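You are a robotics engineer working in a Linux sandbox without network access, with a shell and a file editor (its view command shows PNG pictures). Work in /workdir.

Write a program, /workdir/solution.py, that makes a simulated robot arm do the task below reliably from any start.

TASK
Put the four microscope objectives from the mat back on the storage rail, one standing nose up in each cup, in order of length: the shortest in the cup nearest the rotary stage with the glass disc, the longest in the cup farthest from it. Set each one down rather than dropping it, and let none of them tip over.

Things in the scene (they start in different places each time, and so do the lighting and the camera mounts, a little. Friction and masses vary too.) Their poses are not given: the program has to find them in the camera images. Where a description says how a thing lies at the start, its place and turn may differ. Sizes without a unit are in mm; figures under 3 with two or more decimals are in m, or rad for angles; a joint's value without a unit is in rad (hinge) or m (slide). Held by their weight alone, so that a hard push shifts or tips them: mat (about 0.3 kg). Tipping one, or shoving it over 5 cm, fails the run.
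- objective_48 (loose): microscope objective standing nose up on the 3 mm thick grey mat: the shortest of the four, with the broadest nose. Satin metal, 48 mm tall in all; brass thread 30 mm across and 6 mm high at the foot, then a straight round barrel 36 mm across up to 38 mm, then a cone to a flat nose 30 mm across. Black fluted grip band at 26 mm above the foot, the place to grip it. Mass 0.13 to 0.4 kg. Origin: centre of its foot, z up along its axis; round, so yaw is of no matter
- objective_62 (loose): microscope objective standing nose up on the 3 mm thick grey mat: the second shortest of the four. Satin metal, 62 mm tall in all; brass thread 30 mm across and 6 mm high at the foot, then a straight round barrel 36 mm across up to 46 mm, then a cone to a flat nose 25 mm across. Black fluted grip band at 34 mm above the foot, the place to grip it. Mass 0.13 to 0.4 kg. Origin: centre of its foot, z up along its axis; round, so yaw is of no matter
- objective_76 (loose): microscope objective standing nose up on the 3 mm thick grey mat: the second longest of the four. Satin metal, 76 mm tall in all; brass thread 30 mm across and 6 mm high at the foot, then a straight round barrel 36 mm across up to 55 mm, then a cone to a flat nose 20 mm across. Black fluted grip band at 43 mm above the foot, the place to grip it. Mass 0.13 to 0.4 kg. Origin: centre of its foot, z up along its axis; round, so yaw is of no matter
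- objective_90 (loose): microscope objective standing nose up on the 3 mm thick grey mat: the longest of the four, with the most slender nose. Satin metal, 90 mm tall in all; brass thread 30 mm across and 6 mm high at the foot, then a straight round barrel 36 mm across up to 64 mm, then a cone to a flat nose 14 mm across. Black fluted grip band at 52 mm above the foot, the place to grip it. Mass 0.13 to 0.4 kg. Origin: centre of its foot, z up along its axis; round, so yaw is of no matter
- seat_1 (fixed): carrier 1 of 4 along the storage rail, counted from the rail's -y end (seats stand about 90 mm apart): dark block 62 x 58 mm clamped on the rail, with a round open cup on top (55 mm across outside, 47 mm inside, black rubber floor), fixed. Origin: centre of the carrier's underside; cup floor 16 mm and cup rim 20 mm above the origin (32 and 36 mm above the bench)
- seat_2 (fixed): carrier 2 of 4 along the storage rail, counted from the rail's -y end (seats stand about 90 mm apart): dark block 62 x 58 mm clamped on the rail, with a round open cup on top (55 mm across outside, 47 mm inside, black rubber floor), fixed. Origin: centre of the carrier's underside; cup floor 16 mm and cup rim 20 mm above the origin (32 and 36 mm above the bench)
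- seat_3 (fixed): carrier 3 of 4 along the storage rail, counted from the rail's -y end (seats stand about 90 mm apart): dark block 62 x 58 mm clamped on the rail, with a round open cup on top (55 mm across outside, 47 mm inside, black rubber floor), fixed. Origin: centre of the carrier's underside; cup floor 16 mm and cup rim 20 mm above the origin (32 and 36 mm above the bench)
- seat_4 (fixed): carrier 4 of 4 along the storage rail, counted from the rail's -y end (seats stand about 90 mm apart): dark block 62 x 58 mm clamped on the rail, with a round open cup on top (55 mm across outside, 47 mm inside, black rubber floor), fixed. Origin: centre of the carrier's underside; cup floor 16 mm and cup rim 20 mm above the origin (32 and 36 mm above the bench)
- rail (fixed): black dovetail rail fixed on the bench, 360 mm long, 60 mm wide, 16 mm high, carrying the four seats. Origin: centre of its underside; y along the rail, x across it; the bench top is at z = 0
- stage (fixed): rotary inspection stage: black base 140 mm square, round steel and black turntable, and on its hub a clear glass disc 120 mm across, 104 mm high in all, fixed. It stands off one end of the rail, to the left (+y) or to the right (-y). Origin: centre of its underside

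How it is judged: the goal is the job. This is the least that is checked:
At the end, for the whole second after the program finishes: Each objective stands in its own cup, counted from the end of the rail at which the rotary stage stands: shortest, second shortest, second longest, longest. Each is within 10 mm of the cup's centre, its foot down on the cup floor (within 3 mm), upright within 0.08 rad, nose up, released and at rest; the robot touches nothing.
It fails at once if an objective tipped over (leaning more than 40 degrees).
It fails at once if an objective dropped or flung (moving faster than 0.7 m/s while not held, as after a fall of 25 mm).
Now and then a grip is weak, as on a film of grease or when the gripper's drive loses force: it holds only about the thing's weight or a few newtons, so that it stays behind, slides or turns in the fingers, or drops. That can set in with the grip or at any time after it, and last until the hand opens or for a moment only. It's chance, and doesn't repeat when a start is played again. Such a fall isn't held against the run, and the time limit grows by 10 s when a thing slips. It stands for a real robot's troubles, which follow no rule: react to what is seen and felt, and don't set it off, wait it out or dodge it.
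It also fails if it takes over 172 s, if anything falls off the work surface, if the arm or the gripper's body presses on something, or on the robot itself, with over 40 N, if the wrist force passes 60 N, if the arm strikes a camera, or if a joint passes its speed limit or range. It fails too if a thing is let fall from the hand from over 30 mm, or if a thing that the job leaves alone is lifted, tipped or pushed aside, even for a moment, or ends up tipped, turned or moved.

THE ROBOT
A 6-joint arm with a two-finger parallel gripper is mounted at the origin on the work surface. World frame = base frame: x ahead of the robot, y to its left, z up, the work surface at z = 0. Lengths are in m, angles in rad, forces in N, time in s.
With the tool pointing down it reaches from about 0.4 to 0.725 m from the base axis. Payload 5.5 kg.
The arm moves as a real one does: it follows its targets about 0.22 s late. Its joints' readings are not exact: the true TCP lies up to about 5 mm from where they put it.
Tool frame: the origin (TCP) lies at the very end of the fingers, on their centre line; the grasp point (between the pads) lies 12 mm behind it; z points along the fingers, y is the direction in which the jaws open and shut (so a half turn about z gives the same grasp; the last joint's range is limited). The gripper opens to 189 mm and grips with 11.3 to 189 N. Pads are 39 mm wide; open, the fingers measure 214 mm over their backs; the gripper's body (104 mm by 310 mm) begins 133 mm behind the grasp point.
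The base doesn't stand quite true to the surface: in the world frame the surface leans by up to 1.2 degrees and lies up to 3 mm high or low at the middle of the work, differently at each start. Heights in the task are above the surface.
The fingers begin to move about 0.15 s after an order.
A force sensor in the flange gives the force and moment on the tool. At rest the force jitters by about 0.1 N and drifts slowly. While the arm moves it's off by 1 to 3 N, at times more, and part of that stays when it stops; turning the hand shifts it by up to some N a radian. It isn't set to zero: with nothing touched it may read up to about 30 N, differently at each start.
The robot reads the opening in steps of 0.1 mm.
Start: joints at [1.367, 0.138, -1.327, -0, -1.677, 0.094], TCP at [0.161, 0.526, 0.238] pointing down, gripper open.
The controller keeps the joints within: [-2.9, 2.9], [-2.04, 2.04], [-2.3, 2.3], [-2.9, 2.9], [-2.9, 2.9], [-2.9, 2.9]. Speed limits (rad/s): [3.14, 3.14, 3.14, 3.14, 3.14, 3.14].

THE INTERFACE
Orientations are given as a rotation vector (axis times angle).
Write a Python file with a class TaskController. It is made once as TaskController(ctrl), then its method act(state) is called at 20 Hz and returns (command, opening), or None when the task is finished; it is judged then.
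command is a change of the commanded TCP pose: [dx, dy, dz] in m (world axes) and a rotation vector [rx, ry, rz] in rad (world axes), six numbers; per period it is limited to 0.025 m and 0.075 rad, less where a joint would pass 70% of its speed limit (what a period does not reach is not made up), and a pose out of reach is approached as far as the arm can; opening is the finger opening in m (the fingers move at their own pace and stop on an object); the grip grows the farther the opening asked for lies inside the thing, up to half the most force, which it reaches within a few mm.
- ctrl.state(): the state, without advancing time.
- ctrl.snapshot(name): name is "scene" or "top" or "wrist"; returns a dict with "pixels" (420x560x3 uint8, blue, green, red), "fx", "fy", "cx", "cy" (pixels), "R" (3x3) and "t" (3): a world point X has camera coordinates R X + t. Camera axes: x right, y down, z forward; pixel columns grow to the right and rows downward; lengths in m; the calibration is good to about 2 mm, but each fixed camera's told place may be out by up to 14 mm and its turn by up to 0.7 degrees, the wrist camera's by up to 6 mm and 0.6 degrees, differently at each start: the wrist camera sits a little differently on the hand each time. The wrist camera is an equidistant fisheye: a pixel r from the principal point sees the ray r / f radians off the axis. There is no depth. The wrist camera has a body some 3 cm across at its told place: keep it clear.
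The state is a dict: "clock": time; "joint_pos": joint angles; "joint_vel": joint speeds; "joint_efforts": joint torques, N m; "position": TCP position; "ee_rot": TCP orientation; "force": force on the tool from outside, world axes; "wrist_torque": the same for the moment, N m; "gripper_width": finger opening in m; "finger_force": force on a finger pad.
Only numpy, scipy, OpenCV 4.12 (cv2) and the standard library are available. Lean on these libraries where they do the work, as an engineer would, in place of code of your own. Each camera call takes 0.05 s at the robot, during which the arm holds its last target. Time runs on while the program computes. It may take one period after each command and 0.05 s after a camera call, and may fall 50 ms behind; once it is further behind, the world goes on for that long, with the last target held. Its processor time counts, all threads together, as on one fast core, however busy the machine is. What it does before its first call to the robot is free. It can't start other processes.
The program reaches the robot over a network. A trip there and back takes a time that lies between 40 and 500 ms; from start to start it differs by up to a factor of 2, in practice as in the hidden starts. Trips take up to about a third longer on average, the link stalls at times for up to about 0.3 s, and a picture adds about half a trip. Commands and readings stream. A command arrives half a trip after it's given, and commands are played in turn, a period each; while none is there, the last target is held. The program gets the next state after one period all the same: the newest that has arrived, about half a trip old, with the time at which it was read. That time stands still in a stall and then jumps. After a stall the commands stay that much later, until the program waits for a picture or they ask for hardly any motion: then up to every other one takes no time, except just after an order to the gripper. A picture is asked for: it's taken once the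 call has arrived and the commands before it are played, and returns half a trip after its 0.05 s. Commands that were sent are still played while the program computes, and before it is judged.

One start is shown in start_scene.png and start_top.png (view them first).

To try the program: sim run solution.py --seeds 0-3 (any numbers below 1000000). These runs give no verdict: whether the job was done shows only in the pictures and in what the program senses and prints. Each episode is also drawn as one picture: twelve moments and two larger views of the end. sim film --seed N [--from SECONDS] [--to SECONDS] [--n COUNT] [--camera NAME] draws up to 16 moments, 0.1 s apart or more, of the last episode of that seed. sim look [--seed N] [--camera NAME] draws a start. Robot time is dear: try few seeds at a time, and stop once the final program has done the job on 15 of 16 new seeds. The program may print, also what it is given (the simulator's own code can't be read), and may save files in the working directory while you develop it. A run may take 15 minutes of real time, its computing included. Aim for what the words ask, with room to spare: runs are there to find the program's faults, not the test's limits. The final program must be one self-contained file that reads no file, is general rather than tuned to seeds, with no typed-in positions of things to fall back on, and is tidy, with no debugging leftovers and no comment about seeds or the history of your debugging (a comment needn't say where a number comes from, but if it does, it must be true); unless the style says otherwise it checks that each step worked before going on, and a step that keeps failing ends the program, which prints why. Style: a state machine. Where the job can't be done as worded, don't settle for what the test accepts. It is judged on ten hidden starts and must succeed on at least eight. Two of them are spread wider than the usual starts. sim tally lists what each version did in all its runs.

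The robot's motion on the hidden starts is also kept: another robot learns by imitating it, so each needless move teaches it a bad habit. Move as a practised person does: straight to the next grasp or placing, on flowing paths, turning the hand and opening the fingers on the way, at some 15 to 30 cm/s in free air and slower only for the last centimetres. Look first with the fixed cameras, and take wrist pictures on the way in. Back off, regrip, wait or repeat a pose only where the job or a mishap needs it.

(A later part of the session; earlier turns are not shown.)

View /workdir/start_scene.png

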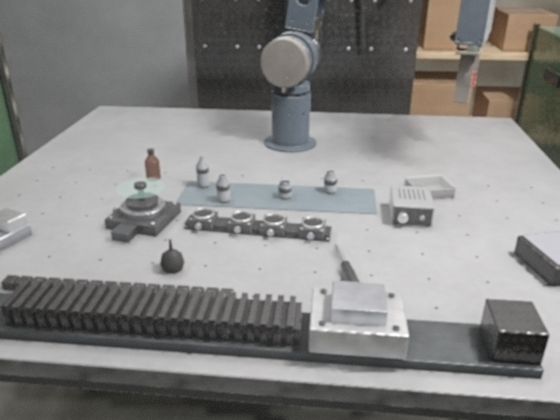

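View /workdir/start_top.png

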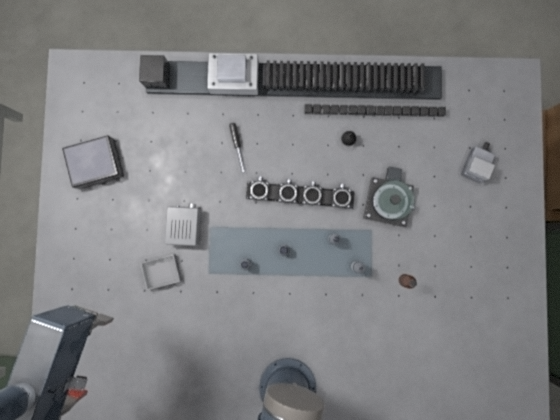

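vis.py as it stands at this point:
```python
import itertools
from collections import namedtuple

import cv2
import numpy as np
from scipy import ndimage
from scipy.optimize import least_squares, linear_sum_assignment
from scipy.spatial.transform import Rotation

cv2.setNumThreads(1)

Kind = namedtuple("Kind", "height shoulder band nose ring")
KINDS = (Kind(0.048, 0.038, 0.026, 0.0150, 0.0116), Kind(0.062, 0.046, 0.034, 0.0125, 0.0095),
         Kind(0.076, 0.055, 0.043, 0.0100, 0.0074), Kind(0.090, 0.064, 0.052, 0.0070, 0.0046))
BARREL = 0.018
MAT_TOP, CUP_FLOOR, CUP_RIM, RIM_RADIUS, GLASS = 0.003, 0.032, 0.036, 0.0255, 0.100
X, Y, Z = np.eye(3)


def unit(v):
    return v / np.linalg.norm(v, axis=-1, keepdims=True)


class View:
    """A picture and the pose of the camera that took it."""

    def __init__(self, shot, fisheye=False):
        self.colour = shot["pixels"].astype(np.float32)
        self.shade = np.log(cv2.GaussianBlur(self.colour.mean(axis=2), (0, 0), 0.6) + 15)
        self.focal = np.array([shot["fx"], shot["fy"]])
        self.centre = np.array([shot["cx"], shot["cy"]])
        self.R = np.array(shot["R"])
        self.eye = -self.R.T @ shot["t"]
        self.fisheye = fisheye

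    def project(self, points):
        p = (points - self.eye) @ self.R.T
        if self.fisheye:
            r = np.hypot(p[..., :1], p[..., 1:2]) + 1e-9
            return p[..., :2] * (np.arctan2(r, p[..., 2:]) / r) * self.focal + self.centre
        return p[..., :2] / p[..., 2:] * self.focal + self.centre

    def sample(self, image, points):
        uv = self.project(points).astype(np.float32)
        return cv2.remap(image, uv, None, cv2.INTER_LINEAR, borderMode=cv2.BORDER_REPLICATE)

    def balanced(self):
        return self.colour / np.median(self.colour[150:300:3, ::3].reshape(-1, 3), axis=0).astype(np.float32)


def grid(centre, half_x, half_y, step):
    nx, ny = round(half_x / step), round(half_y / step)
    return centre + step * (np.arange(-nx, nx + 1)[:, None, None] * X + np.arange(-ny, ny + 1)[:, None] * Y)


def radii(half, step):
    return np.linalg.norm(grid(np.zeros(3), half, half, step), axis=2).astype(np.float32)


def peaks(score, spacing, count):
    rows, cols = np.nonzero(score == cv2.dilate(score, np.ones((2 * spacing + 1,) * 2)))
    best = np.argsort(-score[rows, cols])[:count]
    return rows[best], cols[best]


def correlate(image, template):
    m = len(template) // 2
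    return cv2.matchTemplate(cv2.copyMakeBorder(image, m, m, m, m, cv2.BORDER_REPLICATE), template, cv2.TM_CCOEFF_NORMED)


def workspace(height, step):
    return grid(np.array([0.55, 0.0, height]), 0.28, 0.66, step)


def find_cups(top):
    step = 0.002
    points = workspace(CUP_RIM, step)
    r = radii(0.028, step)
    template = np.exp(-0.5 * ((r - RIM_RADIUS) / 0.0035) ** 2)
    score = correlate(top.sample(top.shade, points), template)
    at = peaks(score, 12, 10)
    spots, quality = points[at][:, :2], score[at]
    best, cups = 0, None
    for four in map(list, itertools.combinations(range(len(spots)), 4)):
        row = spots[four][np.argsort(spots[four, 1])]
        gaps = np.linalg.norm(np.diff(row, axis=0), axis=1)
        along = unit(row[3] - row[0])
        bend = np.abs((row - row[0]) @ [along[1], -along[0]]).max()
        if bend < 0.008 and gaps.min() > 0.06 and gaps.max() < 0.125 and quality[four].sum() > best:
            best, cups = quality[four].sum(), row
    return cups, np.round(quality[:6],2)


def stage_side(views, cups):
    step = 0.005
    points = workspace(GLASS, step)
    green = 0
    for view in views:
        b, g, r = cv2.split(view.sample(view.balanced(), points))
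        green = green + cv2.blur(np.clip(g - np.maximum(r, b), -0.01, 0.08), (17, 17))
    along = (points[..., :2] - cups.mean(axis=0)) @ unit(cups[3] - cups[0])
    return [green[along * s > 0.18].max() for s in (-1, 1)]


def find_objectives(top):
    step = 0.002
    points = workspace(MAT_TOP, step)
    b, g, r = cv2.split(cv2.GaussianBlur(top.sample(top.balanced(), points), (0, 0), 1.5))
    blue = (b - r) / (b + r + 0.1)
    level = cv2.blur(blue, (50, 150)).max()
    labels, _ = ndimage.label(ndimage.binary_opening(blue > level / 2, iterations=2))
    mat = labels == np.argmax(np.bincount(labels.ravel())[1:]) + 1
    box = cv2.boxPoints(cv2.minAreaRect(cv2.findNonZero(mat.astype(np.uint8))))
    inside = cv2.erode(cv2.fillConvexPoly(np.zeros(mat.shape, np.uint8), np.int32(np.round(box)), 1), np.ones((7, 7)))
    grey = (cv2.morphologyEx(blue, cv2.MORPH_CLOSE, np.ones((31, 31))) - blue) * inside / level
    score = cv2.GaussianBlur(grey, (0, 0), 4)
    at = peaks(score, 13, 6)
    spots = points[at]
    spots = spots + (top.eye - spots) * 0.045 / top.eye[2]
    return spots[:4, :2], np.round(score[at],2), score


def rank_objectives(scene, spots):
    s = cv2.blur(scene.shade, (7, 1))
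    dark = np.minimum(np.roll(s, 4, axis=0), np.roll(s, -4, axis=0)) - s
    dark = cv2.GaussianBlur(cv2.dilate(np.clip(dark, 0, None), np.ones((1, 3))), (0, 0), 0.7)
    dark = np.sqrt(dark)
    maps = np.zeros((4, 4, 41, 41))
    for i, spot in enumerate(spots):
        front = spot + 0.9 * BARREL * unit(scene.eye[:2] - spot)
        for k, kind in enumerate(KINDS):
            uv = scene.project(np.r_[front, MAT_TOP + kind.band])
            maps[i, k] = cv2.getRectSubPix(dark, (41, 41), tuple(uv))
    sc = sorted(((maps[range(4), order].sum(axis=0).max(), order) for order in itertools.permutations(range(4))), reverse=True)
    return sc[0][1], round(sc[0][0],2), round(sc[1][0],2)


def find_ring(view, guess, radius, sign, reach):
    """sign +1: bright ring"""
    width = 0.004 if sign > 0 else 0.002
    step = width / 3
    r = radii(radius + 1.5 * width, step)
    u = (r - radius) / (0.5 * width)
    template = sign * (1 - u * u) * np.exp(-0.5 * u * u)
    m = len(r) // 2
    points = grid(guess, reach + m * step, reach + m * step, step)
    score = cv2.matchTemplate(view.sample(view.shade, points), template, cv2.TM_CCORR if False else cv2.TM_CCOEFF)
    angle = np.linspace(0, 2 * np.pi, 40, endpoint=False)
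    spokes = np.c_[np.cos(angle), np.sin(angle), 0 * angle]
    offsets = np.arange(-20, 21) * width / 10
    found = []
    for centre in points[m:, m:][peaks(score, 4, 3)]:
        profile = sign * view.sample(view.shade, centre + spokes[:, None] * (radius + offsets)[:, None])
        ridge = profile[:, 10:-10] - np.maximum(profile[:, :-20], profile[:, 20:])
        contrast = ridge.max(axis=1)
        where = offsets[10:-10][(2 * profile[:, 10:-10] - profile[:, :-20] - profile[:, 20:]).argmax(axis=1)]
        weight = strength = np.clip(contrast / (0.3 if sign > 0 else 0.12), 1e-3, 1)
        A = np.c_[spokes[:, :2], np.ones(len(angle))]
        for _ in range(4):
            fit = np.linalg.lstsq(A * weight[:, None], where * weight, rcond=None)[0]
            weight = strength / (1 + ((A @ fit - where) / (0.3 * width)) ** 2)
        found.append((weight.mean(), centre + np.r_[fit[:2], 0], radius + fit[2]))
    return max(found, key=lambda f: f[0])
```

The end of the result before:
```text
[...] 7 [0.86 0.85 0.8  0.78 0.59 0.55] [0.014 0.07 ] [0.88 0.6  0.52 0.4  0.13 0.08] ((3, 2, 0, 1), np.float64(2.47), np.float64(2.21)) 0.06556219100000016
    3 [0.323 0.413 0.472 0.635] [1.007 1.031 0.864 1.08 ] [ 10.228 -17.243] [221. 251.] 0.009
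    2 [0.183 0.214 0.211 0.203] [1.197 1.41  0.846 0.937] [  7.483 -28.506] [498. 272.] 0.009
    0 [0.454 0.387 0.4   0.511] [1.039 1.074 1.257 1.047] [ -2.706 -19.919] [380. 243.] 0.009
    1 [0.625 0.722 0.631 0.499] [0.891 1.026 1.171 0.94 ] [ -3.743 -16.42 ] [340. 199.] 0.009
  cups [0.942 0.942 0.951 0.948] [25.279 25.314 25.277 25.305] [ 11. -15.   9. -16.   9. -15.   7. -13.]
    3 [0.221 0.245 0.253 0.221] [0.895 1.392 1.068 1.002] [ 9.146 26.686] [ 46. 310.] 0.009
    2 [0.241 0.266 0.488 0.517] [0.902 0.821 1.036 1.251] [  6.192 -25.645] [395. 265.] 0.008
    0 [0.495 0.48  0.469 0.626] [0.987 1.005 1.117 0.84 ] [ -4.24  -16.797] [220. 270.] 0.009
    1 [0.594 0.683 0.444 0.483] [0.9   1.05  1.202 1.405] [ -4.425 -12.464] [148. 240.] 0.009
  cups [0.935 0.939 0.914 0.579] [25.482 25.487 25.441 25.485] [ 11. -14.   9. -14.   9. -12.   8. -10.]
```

```bash
cd /workdir; cat > t2.py <<'E'
from vis import *
import pickle
T=[]
for i in range(8):
  P,L=pickle.load(open(f'data/probe{i}.pkl','rb'))
  top=View(P[0][1]); sp,q2,sc=find_objectives(top)
  for n,p,st,_ in P[3:]:
    if n!='wrist':continue
    v=View(p,True)
    for s in sp:
      uv=v.project(np.r_[s,.04])
      if abs(uv[0]-271)<150 and uv[1]<300: T.append(cv2.resize(cv2.convertScaleAbs(cv2.getRectSubPix(p['pixels'],(76,76),tuple(uv.round())),alpha=1.5),None,fx=4.2,fy=4.2,interpolation=cv2.INTER_CUBIC))
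print(len(T))
cv2.imwrite('m.png',np.vstack([np.hstack(T[k*6:k*6+6]) for k in range(5)]))
E
python3 t2.py
```

View /workdir/m.png

```text
43
```

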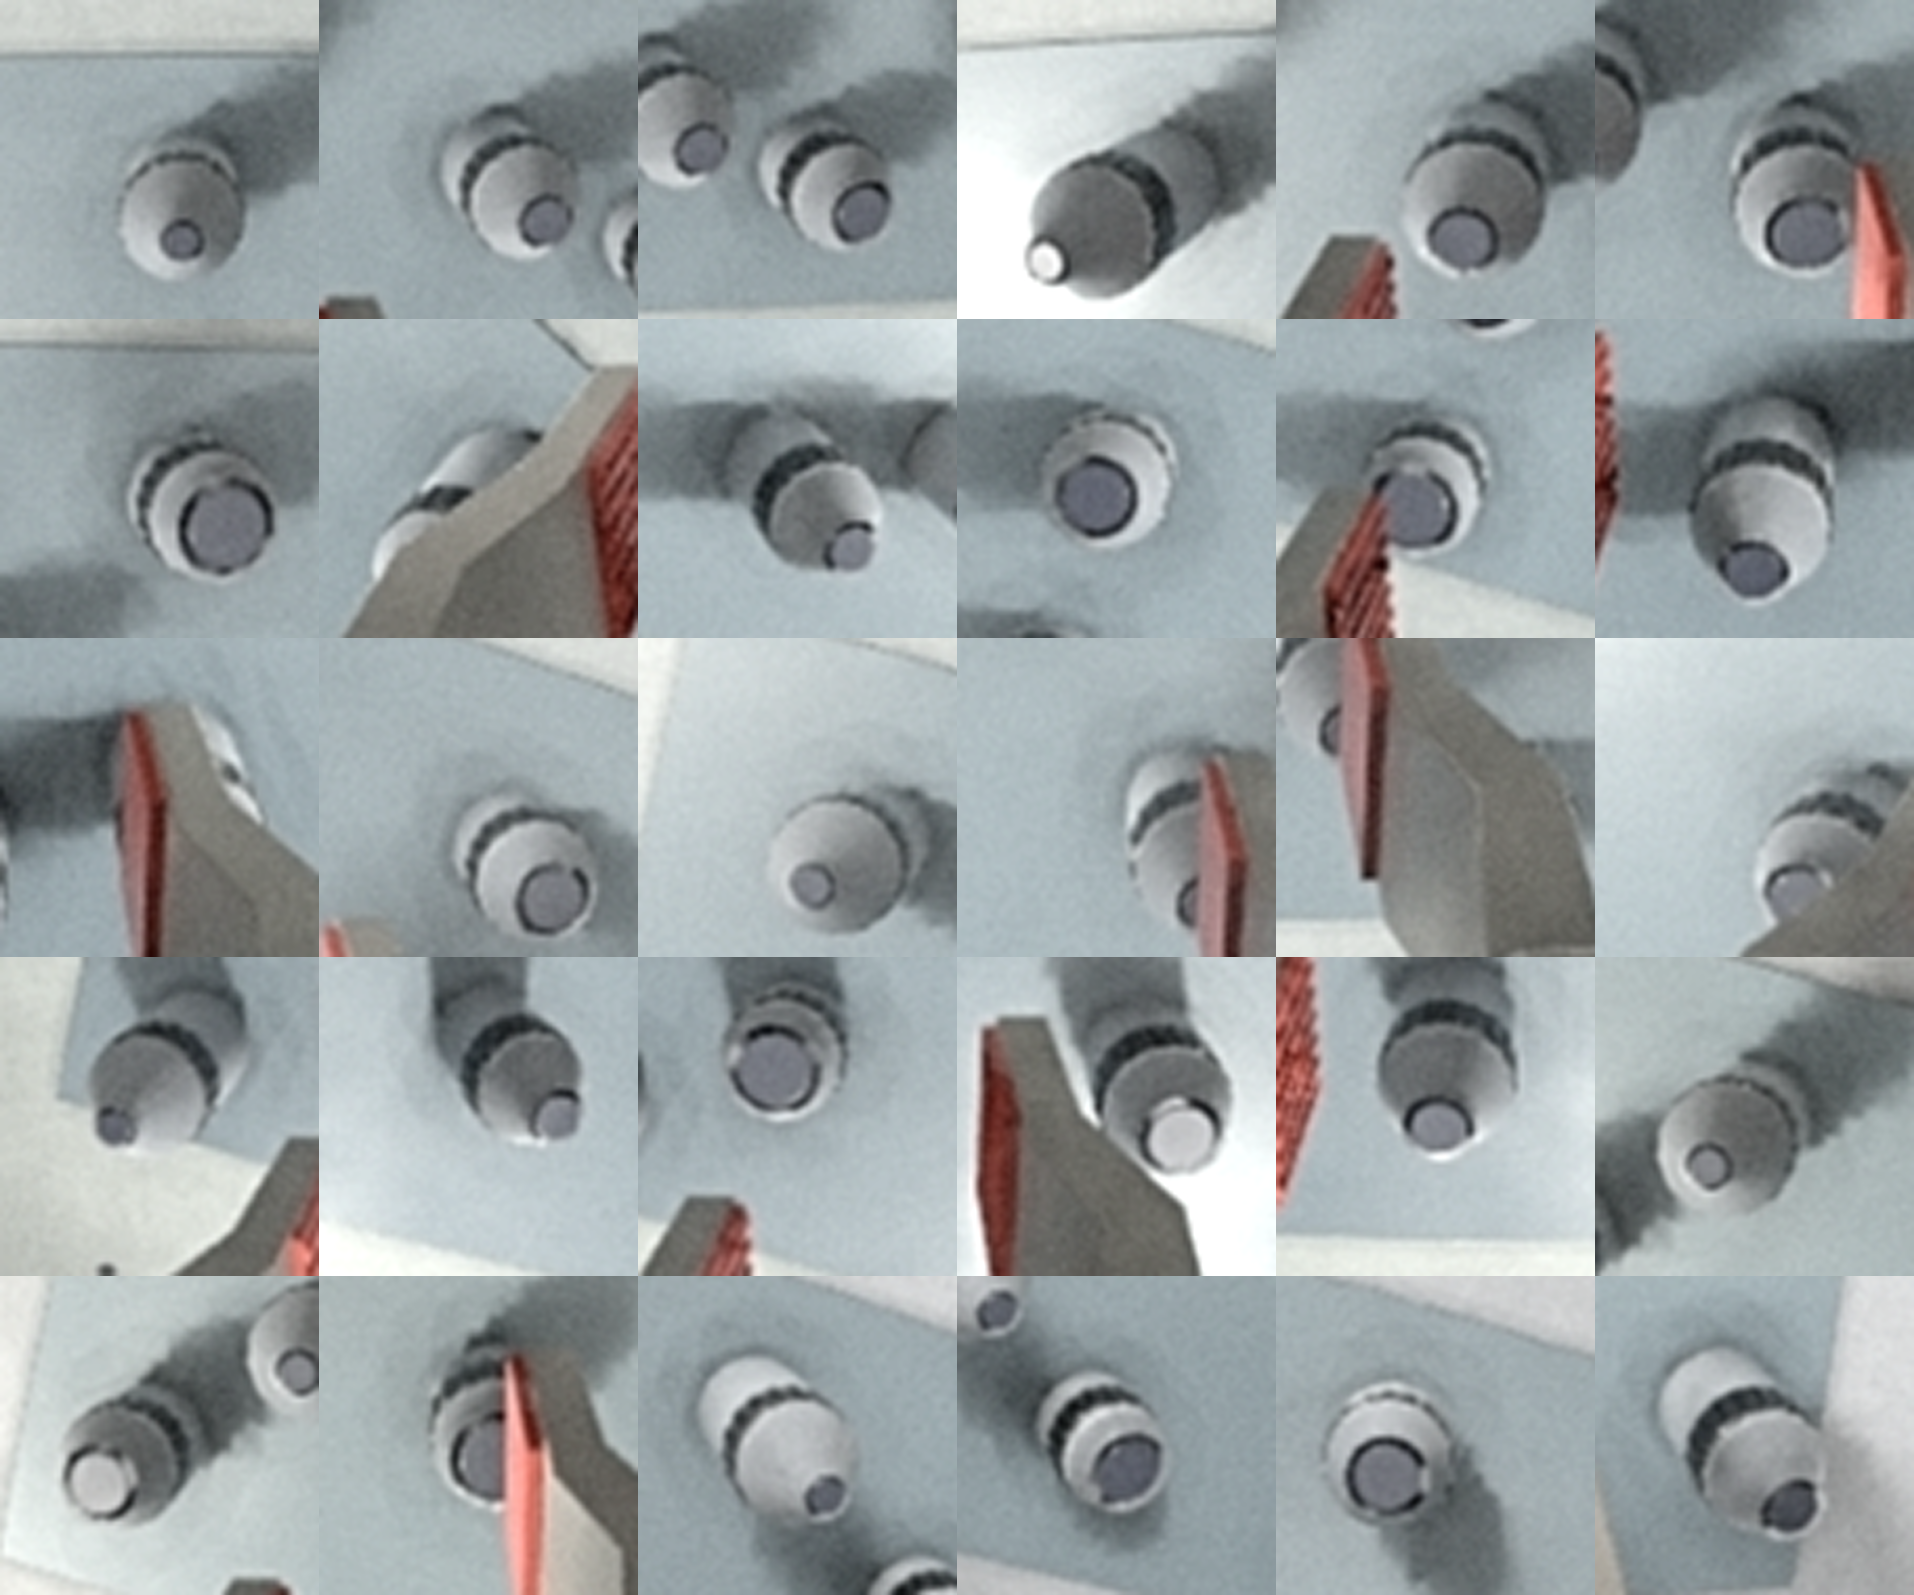

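```bash
cd /workdir; cat >> vis.py <<'E'


BAND_HALF, THREAD_TOP, THREAD = 0.006, 0.006, 0.015
LENS = 0.0007

def slopes(view):
    g = np.dstack([cv2.Sobel(view.shade, cv2.CV_32F, *d, scale=1 / 8) for d in ((1, 0), (0, 1))])
    return g / np.sqrt((g * g).sum(axis=2, keepdims=True) + 0.035 ** 2)


def outline(kind, foot, axis, eye):
    """Visible edges of an objective: points, their tangents, a direction towards the brighter side, and whether that side is known."""
    sight = eye - foot - kind.band * axis
    front = unit(sight - (sight @ axis) * axis)
    side = np.cross(axis, front)
    taper = (BARREL - kind.nose) / (kind.height - kind.shoulder)
    edges = []

    def circle(height, radius, count, faces, bright=None):
        a = (np.arange(count) + 0.5) * 2 * np.pi / count
        out = np.outer(np.cos(a), front) + np.outer(np.sin(a), side)
        points = foot + height * axis + radius * out
        seen = np.any([((w * out + h * axis) * unit(eye - points)).sum(axis=1) > 0.05 for w, h in faces], axis=0)
        towards = 0 * out if bright is None else bright[0] * out + bright[1] * axis
        edges.append(np.hstack([points, np.cross(axis, out), towards])[seen])

    def flank(low, high, count):
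        slope = (low[1] - high[1]) / (high[0] - low[0])
        to_eye = eye - foot - low[0] * axis
        c = (low[1] - slope * (to_eye @ axis)) / (to_eye @ front)
        if abs(c) < 0.9:
            for s in (-1, 1):
                out = c * front + s * np.sqrt(1 - c * c) * side
                a, b = (foot + h * axis + r * out for h, r in (low, high))
                edges.append(np.c_[np.linspace(a, b, count + 2)[1:-1], np.tile(np.r_[unit(b - a), 0, 0, 0], (count, 1))])

    wall, cone, up, down = (1, 0), (1, taper), (0, 1), (0, -1)
    circle(kind.band + BAND_HALF, BARREL, 44, [wall], up)
    circle(kind.band - BAND_HALF, BARREL, 44, [wall], down)
    circle(THREAD_TOP, BARREL, 28, [wall, down])
    circle(kind.shoulder, BARREL, 36, [cone])
    circle(kind.height, kind.ring + LENS, 32, [up], wall)
    flank((THREAD_TOP, BARREL), (kind.shoulder, BARREL), 8)
    flank((kind.shoulder, BARREL), (kind.height, kind.nose), 3)
    return np.vstack(edges)


def match(view, kind, foot, axis, reach):
    e = outline(kind, foot, axis, view.eye)
    uv = view.project(e[:, :3])
    tangent = unit(view.project(e[:, :3] + 1e-4 * e[:, 3:6]) - uv)
    normal = tangent[:, ::-1] * [1, -1]
    polarity = np.sign(((view.project(e[:, :3] + 1e-4 * e[:, 6:]) - uv) * normal).sum(axis=1))
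    n = 2 * reach + 1
    score = np.zeros((n, n), np.float32)
    for p, (nx, ny), s in zip(uv.tolist(), normal.tolist(), polarity.tolist()):
        gx, gy = (cv2.getRectSubPix(g, (n, n), p) for g in view.g)
        across = gx * nx + gy * ny
        score += (across * s if s else np.abs(across)) - 0.5 * np.abs(gx * ny - gy * nx)
    score /= len(uv)
    _, best, _, (c, r) = cv2.minMaxLoc(score[1:-1, 1:-1])
    shift = np.array([c + 1.0, r + 1.0]) - reach
    for i, (a, b) in enumerate((score[r + 1, c:c + 3:2], score[r:r + 3:2, c + 1])):
        shift[i] += np.clip((b - a) / (2 * (2 * best - a - b) + 1e-6), -1, 1)
    return best, shift
E
cat >> vis.py <<'E'

def ray(view, uv):
    q = (uv - view.centre) / view.focal
    a = np.linalg.norm(q)
    return np.r_[q * (np.tan(a) / a if view.fisheye else 1), 1] @ view.R

def drop(view, uv, z):
    d = ray(view, uv)
    return view.eye + d * (z - view.eye[2]) / d[2]

def locate(view, kind, foot, reach):
    for r in (reach, 3):
        s, shift = match(view, kind, foot, Z, r)
        mid = foot + kind.shoulder * Z
        foot = drop(view, view.project(mid) + shift, mid[2]) - kind.shoulder * Z
    return s, foot
E
cat > t3.py <<'E'
from vis import *
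import pickle,time
np.set_printoptions(precision=2,suppress=True,linewidth=170)
T=[];B=[[] for k in KINDS];N=[[] for k in KINDS]
for i in range(8):
  P,L=pickle.load(open(f'data/probe{i}.pkl','rb'))
  top,scene=View(P[0][1]),View(P[1][1])
  sp,q2,sc=find_objectives(top); rk=rank_objectives(scene,sp);print(i)
  for n,p,st,_ in P[3:7]:
    if n!='wrist':continue
    v=View(p,True); v.g=cv2.split(slopes(v))
    for s,k0 in zip(sp,rk[0]):
      t=time.process_time()
      r=[locate(v,k,np.r_[s,MAT_TOP],28) for k in KINDS]; k=np.argmax([a[0] for a in r]); ft=r[k][1]
      print('   ',k0,k,np.array([a[0] for a in r]),(ft[:2]-s)*1e3,v.project(ft).round(),round(time.process_time()-t,3))
      o=v.project(ft+.04*Z).round();im=cv2.resize(cv2.convertScaleAbs(cv2.getRectSubPix(p['pixels'],(77,77),tuple(o)),alpha=1.5),None,fx=3,fy=3,interpolation=cv2.INTER_CUBIC)
      for q in v.project(outline(KINDS[k],ft,Z,v.eye)[:,:3]): cv2.circle(im,tuple(((q-o+38.5)*3).astype(int)),1,(0,255,0),-1)
      T.append(im)
      if r[k][0]>.4:
        fr=unit((v.eye-ft)*[1,1,0]);a=np.arctan2(fr[1],fr[0])+np.linspace(-.6,.6,9)
        B[k].append(v.sample(v.shade,ft+BARREL*np.c_[np.cos(a),np.sin(a),0*a][:,None]+(KINDS[k].band+np.arange(-12,13)*1e-3)[:,None]*Z).mean(0))
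        a=np.linspace(0,6.28,40)
        N[k].append(v.sample(v.shade,ft+KINDS[k].height*Z+np.c_[np.cos(a),np.sin(a),0*a][:,None]*(KINDS[k].ring+np.arange(-8,9)*.5e-3)[:,None]).mean(0))
for b in B: print(len(b),np.mean(b,0)-4)
for b in N: print(np.mean(b,0)-4)
cv2.imwrite('m.png',np.vstack([np.hstack(T[k*8:k*8+8]) for k in range(8)]))
E
python3 t3.py
```

View /workdir/m.png

```text
0
    3 3 [0.41 0.39 0.48 0.51] [-13.94  -7.19] [265. 184.] 0.021
    2 2 [0.53 0.6  0.69 0.49] [ -9.26 -13.24] [345. 202.] 0.02
    1 1 [0.6  0.68 0.5  0.49] [-11.52 -14.29] [382. 218.] 0.021
    0 0 [0.7  0.46 0.41 0.41] [-10.16 -16.95] [429. 184.] 0.021
    3 2 [0.46 0.48 0.52 0.42] [-16.58   2.28] [143. 197.] 0.023
    2 2 [0.53 0.6  0.64 0.49] [ -9.89 -11.37] [238. 215.] 0.021
    1 1 [0.5  0.63 0.52 0.5 ] [-11.89 -13.48] [287. 234.] 0.023
    0 0 [0.6  0.43 0.44 0.41] [-10.42 -16.66] [348. 192.] 0.021
1
    2 2 [0.47 0.57 0.62 0.57] [-5.94 -5.31] [389. 241.] 0.023
    0 1 [0.6  0.6  0.34 0.26] [-1.7   2.79] [242. 172.] 0.021
    3 1 [0.53 0.54 0.54 0.46] [ -4.91 -22.04] [436. 243.] 0.021
    1 0 [0.52 0.41 0.47 0.4 ] [-7.94  3.59] [226. 222.] 0.021
    2 2 [0.43 0.55 0.7  0.59] [-7.14 -2.04] [253. 258.] 0.023
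    0 1 [0.53 0.69 0.44 0.34] [-2.15  6.92] [ 88. 232.] 0.023
    3 3 [0.17 0.2  0.17 0.21] [ -6.23 -15.82] [313. 244.] 0.022
    1 0 [0.69 0.41 0.31 0.4 ] [-8.42  6.83] [ 96. 279.] 0.023
2
    2 2 [0.47 0.52 0.7  0.59] [-11.05 -26.41] [427. 235.] 0.024
    0 0 [0.64 0.53 0.39 0.49] [-12.98 -29.42] [439. 275.] 0.023
    1 1 [0.6  0.69 0.44 0.49] [-16.89 -23.3 ] [345. 212.] 0.022
    3 3 [0.44 0.48 0.58 0.59] [-11.64 -20.64] [214. 170.] 0.02
    2 2 [0.3  0.24 0.3  0.2 ] [-13.33 -22.58] [298. 240.] 0.021
    0 1 [0.22 0.23 0.17 0.13] [34.49 27.72] [298. 243.] 0.021
    1 3 [0.3  0.26 0.28 0.3 ] [-14.42 -24.61] [193. 239.] 0.02
    3 1 [0.46 0.5  0.5  0.5 ] [-21.73  -2.06] [ 62. 243.] 0.02
3
    3 3 [0.53 0.55 0.56 0.65] [15.32  0.4 ] [184. 211.] 0.021
    1 1 [0.55 0.59 0.51 0.33] [  6.76 -13.98] [449. 246.] 0.02
    2 1 [0.49 0.56 0.51 0.55] [ 15.99 -10.6 ] [393. 242.] 0.02
    0 0 [0.56 0.37 0.43 0.42] [14.54  8.58] [232. 196.] 0.02
    3 3 [0.43 0.4  0.43 0.61] [15.81 -2.89] [ 67. 277.] 0.022
    1 0 [0.59 0.48 0.45 0.41] [  1.46 -14.84] [339. 246.] 0.021
    2 1 [0.48 0.59 0.57 0.4 ] [13.07 -2.76] [254. 259.] 0.022
    0 0 [0.58 0.42 0.36 0.4 ] [15.31  5.98] [ 93. 254.] 0.022
4
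    3 3 [0.38 0.41 0.44 0.48] [-6.71  2.  ] [225. 171.] 0.02
    2 2 [0.49 0.5  0.72 0.5 ] [ 1.64 -8.39] [451. 288.] 0.02
    1 0 [0.5  0.45 0.4  0.41] [-14.07  10.28] [178. 199.] 0.02
    0 0 [0.71 0.45 0.41 0.34] [-2.66 -5.73] [417. 237.] 0.019
    3 2 [0.48 0.46 0.51 0.43] [-11.7   15.36] [ 71. 238.] 0.022
    2 3 [0.44 0.43 0.48 0.51] [ 7.18 -4.12] [363. 283.] 0.021
    1 1 [0.48 0.54 0.49 0.37] [-12.32  13.14] [ 56. 267.] 0.02
    0 0 [0.36 0.29 0.27 0.15] [-3.09 -4.33] [287. 243.] 0.022
5
    2 2 [0.41 0.47 0.71 0.48] [-2.4  2.9] [466. 266.] 0.024
    3 3 [0.4  0.46 0.49 0.66] [-3.8   5.94] [350. 206.] 0.023
    0 0 [0.76 0.42 0.4  0.38] [-6.82 -3.12] [388. 251.] 0.023
    1 0 [0.5  0.48 0.35 0.26] [-12.5    9.64] [261. 177.] 0.021
    2 2 [0.47 0.56 0.72 0.56] [-2.67  2.28] [375. 257.] 0.022
    3 3 [0.32 0.32 0.31 0.44] [-4.2   7.21] [194. 234.] 0.022
    0 0 [0.67 0.41 0.38 0.33] [-7.44 -3.7 ] [260. 268.] 0.022
    1 1 [0.56 0.63 0.44 0.39] [-11.44  11.47] [104. 230.] 0.02
6
    0 3 [0.47 0.52 0.55 0.65] [-14.82  -0.41] [173. 208.] 0.024
    2 1 [0.53 0.69 0.48 0.4 ] [-17.92 -17.34] [464. 284.] 0.023
    3 2 [0.43 0.56 0.68 0.47] [-19.73 -15.81] [324. 220.] 0.022
    1 0 [0.68 0.44 0.41 0.5 ] [-15.92 -21.89] [452. 234.] 0.023
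    0 1 [0.47 0.53 0.48 0.34] [-26.22  19.27] [ 50. 282.] 0.023
    2 1 [0.5  0.64 0.44 0.36] [-17.46 -16.11] [381. 277.] 0.021
    3 2 [0.34 0.34 0.37 0.37] [-19.67 -13.54] [173. 254.] 0.02
    1 0 [0.63 0.41 0.36 0.31] [-16.49 -19.82] [335. 227.] 0.019
7
    3 2 [0.51 0.58 0.58 0.47] [  6.18 -17.17] [230. 229.] 0.021
    2 2 [0.43 0.46 0.71 0.52] [  7.   -28.78] [472. 253.] 0.021
    0 0 [0.53 0.45 0.39 0.35] [ -3.41 -19.84] [369. 231.] 0.022
    1 0 [0.54 0.52 0.43 0.42] [ -5.13 -18.75] [332. 190.] 0.019
    3 1 [0.39 0.41 0.32 0.38] [ 24.9  -30.16] [108. 273.] 0.022
    2 2 [0.44 0.56 0.65 0.56] [  6.65 -24.95] [374. 241.] 0.02
    0 0 [0.49 0.4  0.34 0.25] [ -4.02 -16.6 ] [225. 253.] 0.019
    1 0 [0.51 0.42 0.43 0.41] [-8.44 -8.48] [162. 226.] 0.019
19 [ 0.64  0.63  0.6   0.57  0.52  0.46  0.37  0.27  0.17  0.08  0.03 -0.01 -0.03 -0.03 -0.02  0.    0.05  0.12  0.21  0.32  0.43  0.53  0.62  0.68  0.73]
16 [ 0.62  0.61  0.6   0.57  0.52  0.45  0.34  0.21  0.09 -0.   -0.06 -0.08 -0.09 -0.09 -0.08 -0.06 -0.04  0.    0.07  0.16  0.27  0.38  0.47  0.56  0.63]
14 [ 0.72  0.7   0.67  0.61  0.53  0.41  0.29  0.18  0.09  0.03  0.   -0.01 -0.02 -0.02 -0.02 -0.01  0.03  0.09  0.18  0.28  0.39  0.51  0.61  0.68  0.72]
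9 [0.64 0.63 0.61 0.58 0.53 0.46 0.37 0.28 0.2  0.14 0.12 0.1  0.1  0.09 0.09 0.09 0.11 0.14 0.2  0.26 0.34 0.43 0.51 0.58 0.64]
[0.51 0.49 0.47 0.44 0.41 0.38 0.35 0.34 0.36 0.42 0.51 0.59 0.66 0.7  0.72 0.73 0.72]
[0.42 0.42 0.41 0.4  0.39 0.38 0.37 0.37 0.4  0.46 0.53 0.61 0.67 0.7  0.73 0.74 0.74]
[0.45 0.44 0.44 0.43 0.42 0.41 0.4  0.41 0.45 0.51 0.59 0.67 0.72 0.75 0.77 0.77 0.77]
[0.5  0.5  0.49 0.49 0.49 0.49 0.48 0.47 0.48 0.51 0.57 0.65 0.71 0.74 0.75 0.75 0.75]
```

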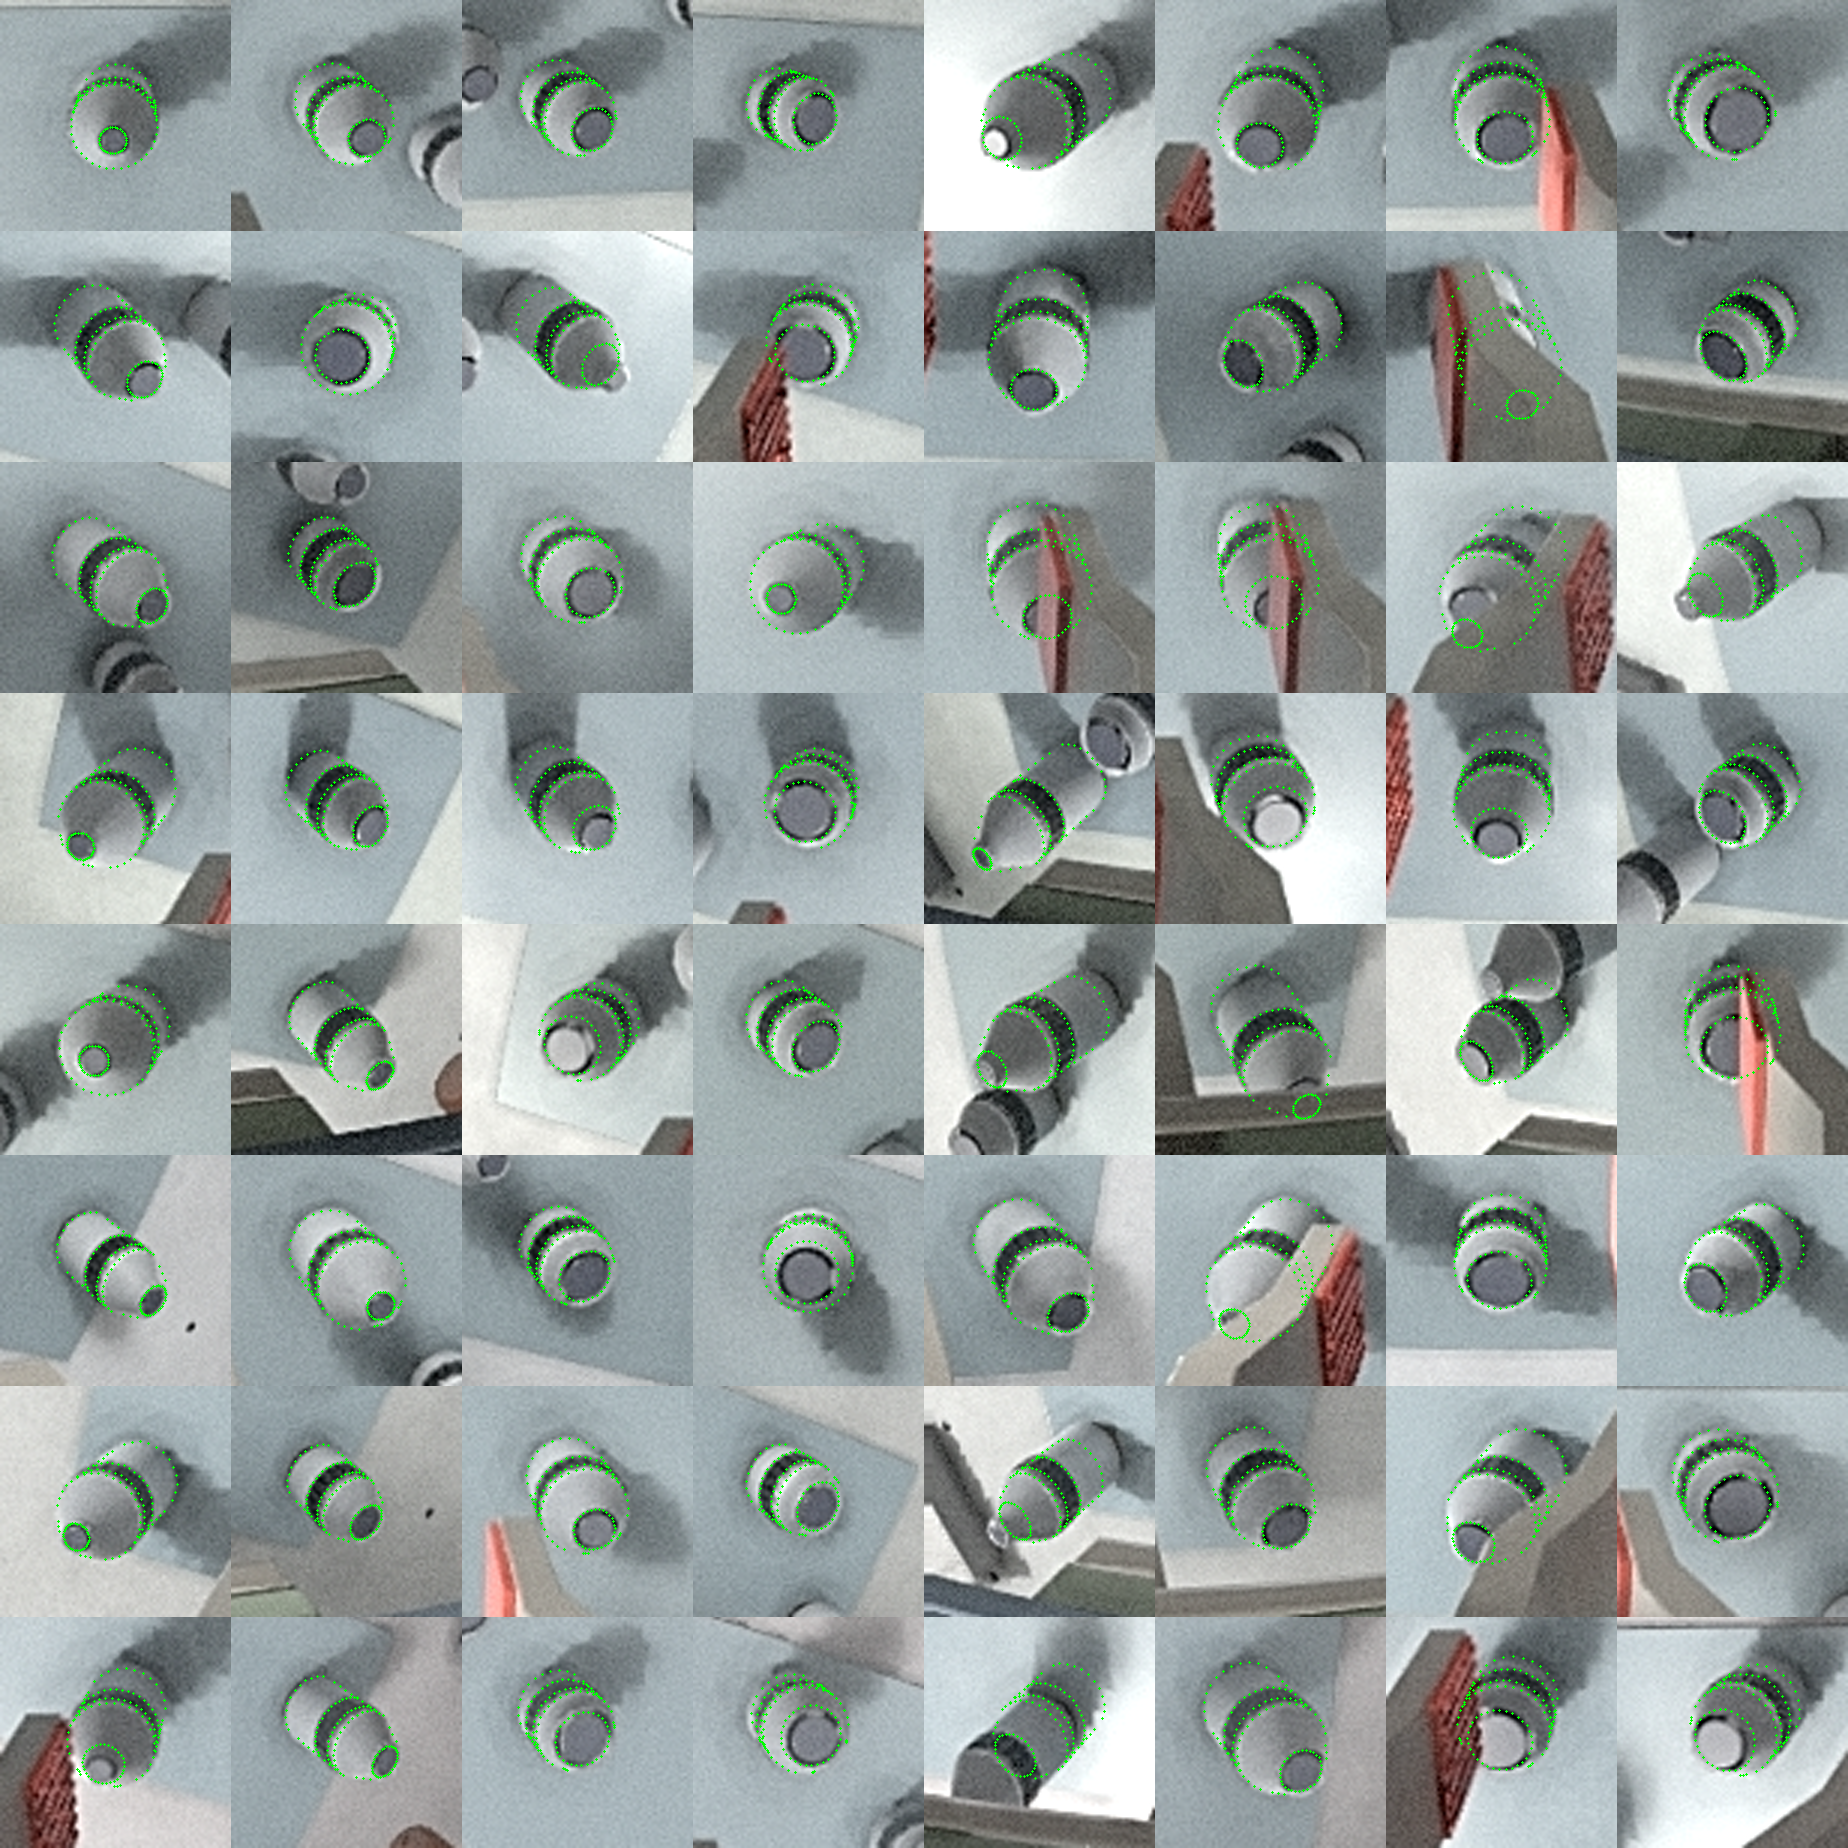

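```bash
cd /workdir; cat > t4.py <<'E'
import vis,pickle,re,sys
from vis import *
np.set_printoptions(precision=2,suppress=True,linewidth=170)
GT=[(3,2,1,0),(2,1,3,0),(2,0,1,3),(3,1,2,0),(3,2,1,0),(2,3,0,1),(3,1,2,0),(3,2,0,1)]
src=open('vis.py').read()
D=[]
for i in range(8):
  P,L=pickle.load(open(f'data/probe{i}.pkl','rb'))
  sp=find_objectives(View(P[0][1]))[0]; D.append((P,sp))
skip={(1,1,2),(1,0,3),(2,1,0),(2,1,1),(2,1,2),(4,1,3),(4,1,1),(5,1,1),(6,1,2),(7,1,0),(7,1,2)}
def test(name,*reps):
  s=src
  for a,b in reps:
    assert a in s,a; s=s.replace(a,b)
  g={};exec(s,g);M=[];S=[];SC=[]
  for i,(P,sp) in enumerate(D):
    for j,(n,p,st,_) in enumerate([q for q in P[3:7] if q[0]=='wrist']):
      v=g['View'](p,True); v.g=cv2.split(g['slopes'](v))
      for o,(s_,k0) in enumerate(zip(sp,GT[i])):
        if (i,j,o) in skip: continue
        r=np.array([g['locate'](v,k,np.r_[s_,MAT_TOP],28)[0] for k in KINDS]); M.append(r[k0]-np.delete(r,k0).max());S.append(r[k0])
  print(name,np.sort(M)[:9],np.mean(M).round(3),np.sort(S)[:3],np.mean(S).round(2))
base=[("BAND_HALF, THREAD_TOP, THREAD = 0.006","BAND_HALF, THREAD_TOP, THREAD = 0.007"),("LENS = 0.0007","LENS = 0.001")]
L="    circle(kind.height, kind.ring + LENS, 32, [up], wall)\n"
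inner=(L,L+"    circle(kind.height, kind.ring - LENS, 32, [up], (-1,0))\n")
relu=("across * s if s","np.maximum(across * s,0) if s")
uns=(L,"    circle(kind.height, kind.ring + LENS, 48, [up])\n")
more=(L,L.replace('32','48'))
blur=("(0, 0), 0.6) + 15","(0, 0), 0.3) + 15")
less=("BARREL, 44","BARREL, 28")
test('base',*base)
test('inner',*base,inner)
test('inner relu',*base,inner,relu)
test('relu',*base,relu)
test('uns',*base,uns)
test('inner relu blur',*base,inner,relu,blur)
test('inner relu less',*base,inner,relu,less)
test('inner relu less blur',*base,inner,relu,less,blur)
test('inner relu less blur g',*base,inner,relu,less,blur,("0.035 **","0.02 **"))
test('inner relu less blur g',*base,inner,relu,less,blur,("0.035 **","0.06 **"))
test('inner relu less blur t',*base,inner,relu,less,blur,("- 0.5 * np.abs","- 1.0 * np.abs"))
test('inner relu less blur t g',*base,inner,relu,less,blur,("- 0.5 * np.abs","- 1.0 * np.abs"),("0.035 **","0.02 **"))
E
python3 t4.py
```

```text
base [-0.22 -0.1  -0.08 -0.08 -0.07 -0.04 -0.02 -0.01  0.  ] 0.105 [0.33 0.45 0.46] 0.63
inner [-0.06 -0.04 -0.03 -0.01  0.    0.    0.01  0.02  0.02] 0.13 [0.26 0.29 0.34] 0.49
inner relu [-0.01  0.02  0.04  0.04  0.06  0.07  0.08  0.08  0.08] 0.128 [0.41 0.46 0.47] 0.57
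relu [-0.1  -0.04 -0.04 -0.03 -0.01 -0.    0.    0.02  0.02] 0.096 [0.47 0.54 0.54] 0.65
uns [-0.08 -0.03 -0.01 -0.   -0.   -0.    0.01  0.01  0.01] 0.088 [0.55 0.55 0.56] 0.66
inner relu blur [-0.03  0.04  0.04  0.06  0.06  0.07  0.07  0.07  0.07] 0.132 [0.39 0.43 0.45] 0.55
inner relu less [0.01 0.03 0.05 0.06 0.07 0.07 0.08 0.08 0.08] 0.134 [0.38 0.44 0.44] 0.55
inner relu less blur [-0.    0.04  0.06  0.06  0.06  0.06  0.06  0.07  0.07] 0.14 [0.37 0.42 0.43] 0.54
inner relu less blur g [0.01 0.04 0.05 0.05 0.05 0.05 0.05 0.06 0.07] 0.138 [0.39 0.43 0.44] 0.55
inner relu less blur g [-0.02  0.04  0.07  0.07  0.07  0.07  0.07  0.07  0.09] 0.143 [0.35 0.4  0.41] 0.52
inner relu less blur t [-0.    0.05  0.06  0.06  0.07  0.07  0.07  0.07  0.08] 0.155 [0.2  0.28 0.29] 0.41
inner relu less blur t g [0.02 0.05 0.05 0.06 0.07 0.07 0.07 0.07 0.07] 0.159 [0.21 0.29 0.29] 0.42
```

```bash
cd /workdir; python3 - <<'E'
s=open('vis.py').read()
L="    circle(kind.height, kind.ring + LENS, 32, [up], wall)\n"
for a,b in [("THREAD = 0.006,","THREAD = 0.007,"),("LENS = 0.0007","LENS = 0.001"),(L,L+"    circle(kind.height, kind.ring - LENS, 32, [up], (-1,0))\n"),("across * s if s","np.maximum(across * s,0) if s"),("0.6) + 15","0.5) + 15"),("BARREL, 44","BARREL, 28"),("0.035 **","0.03 **"),("- 0.5 * np.abs","- np.abs"),("    score /= len(uv)\n","    score /= len(uv)\n    view.last=score\n")]:
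    assert a in s,a; s=s.replace(a,b)
open('vis.py','w').write(s)
E
cat > t5.py <<'E'
exec(open('t4.py').read().split('skip=')[0])
def test(name,dil,*reps):
  s=src
  for a,b in reps:
    assert a in s,a; s=s.replace(a,b)
  g={};exec(s,g);M=[]
  for i,(P,sp) in enumerate(D):
    v=g['View'](P[1][1]); v.g=cv2.split(g['slopes'](v)); maps=np.zeros((4,4,41,41))
    for o in range(4):
      for k in range(4):
        g['match'](v,KINDS[k],np.r_[sp[o],MAT_TOP],Z,20); maps[o,k]=cv2.dilate(v.last,np.ones(dil))
    sc={order:maps[range(4),order].sum(0).max() for order in itertools.permutations(range(4))}
    t=sc.pop(GT[i]);M.append(t-max(sc.values()))
  print(name,dil,np.array(M))
nol=[("kind.ring + LENS, 32","kind.nose, 8"),("kind.ring - LENS, 32","kind.nose, 8")]
for d in((1,1),(3,3),(3,5),(5,5)):
  test('base',d); test('nolens',d,*nol)
E
python3 t5.py
```

```text
base (1, 1) [-0.08 -0.09 -0.02 -0.11 -0.03  0.07 -0.16 -0.01]
nolens (1, 1) [-0.    0.06  0.09 -0.08 -0.15  0.26 -0.15  0.02]
base (3, 3) [-0.12 -0.08 -0.08 -0.05 -0.14  0.17  0.01 -0.08]
nolens (3, 3) [-0.11 -0.03  0.01  0.01 -0.21  0.21  0.01  0.04]
base (3, 5) [-0.12 -0.09 -0.08 -0.12 -0.22  0.3   0.01 -0.02]
nolens (3, 5) [-0.09 -0.02  0.01 -0.05 -0.14  0.25  0.03  0.04]
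base (5, 5) [-0.14 -0.05 -0.09 -0.14 -0.18  0.19  0.01 -0.09]
nolens (5, 5) [-0.18 -0.07 -0.06 -0.07 -0.18  0.08  0.06  0.03]
```

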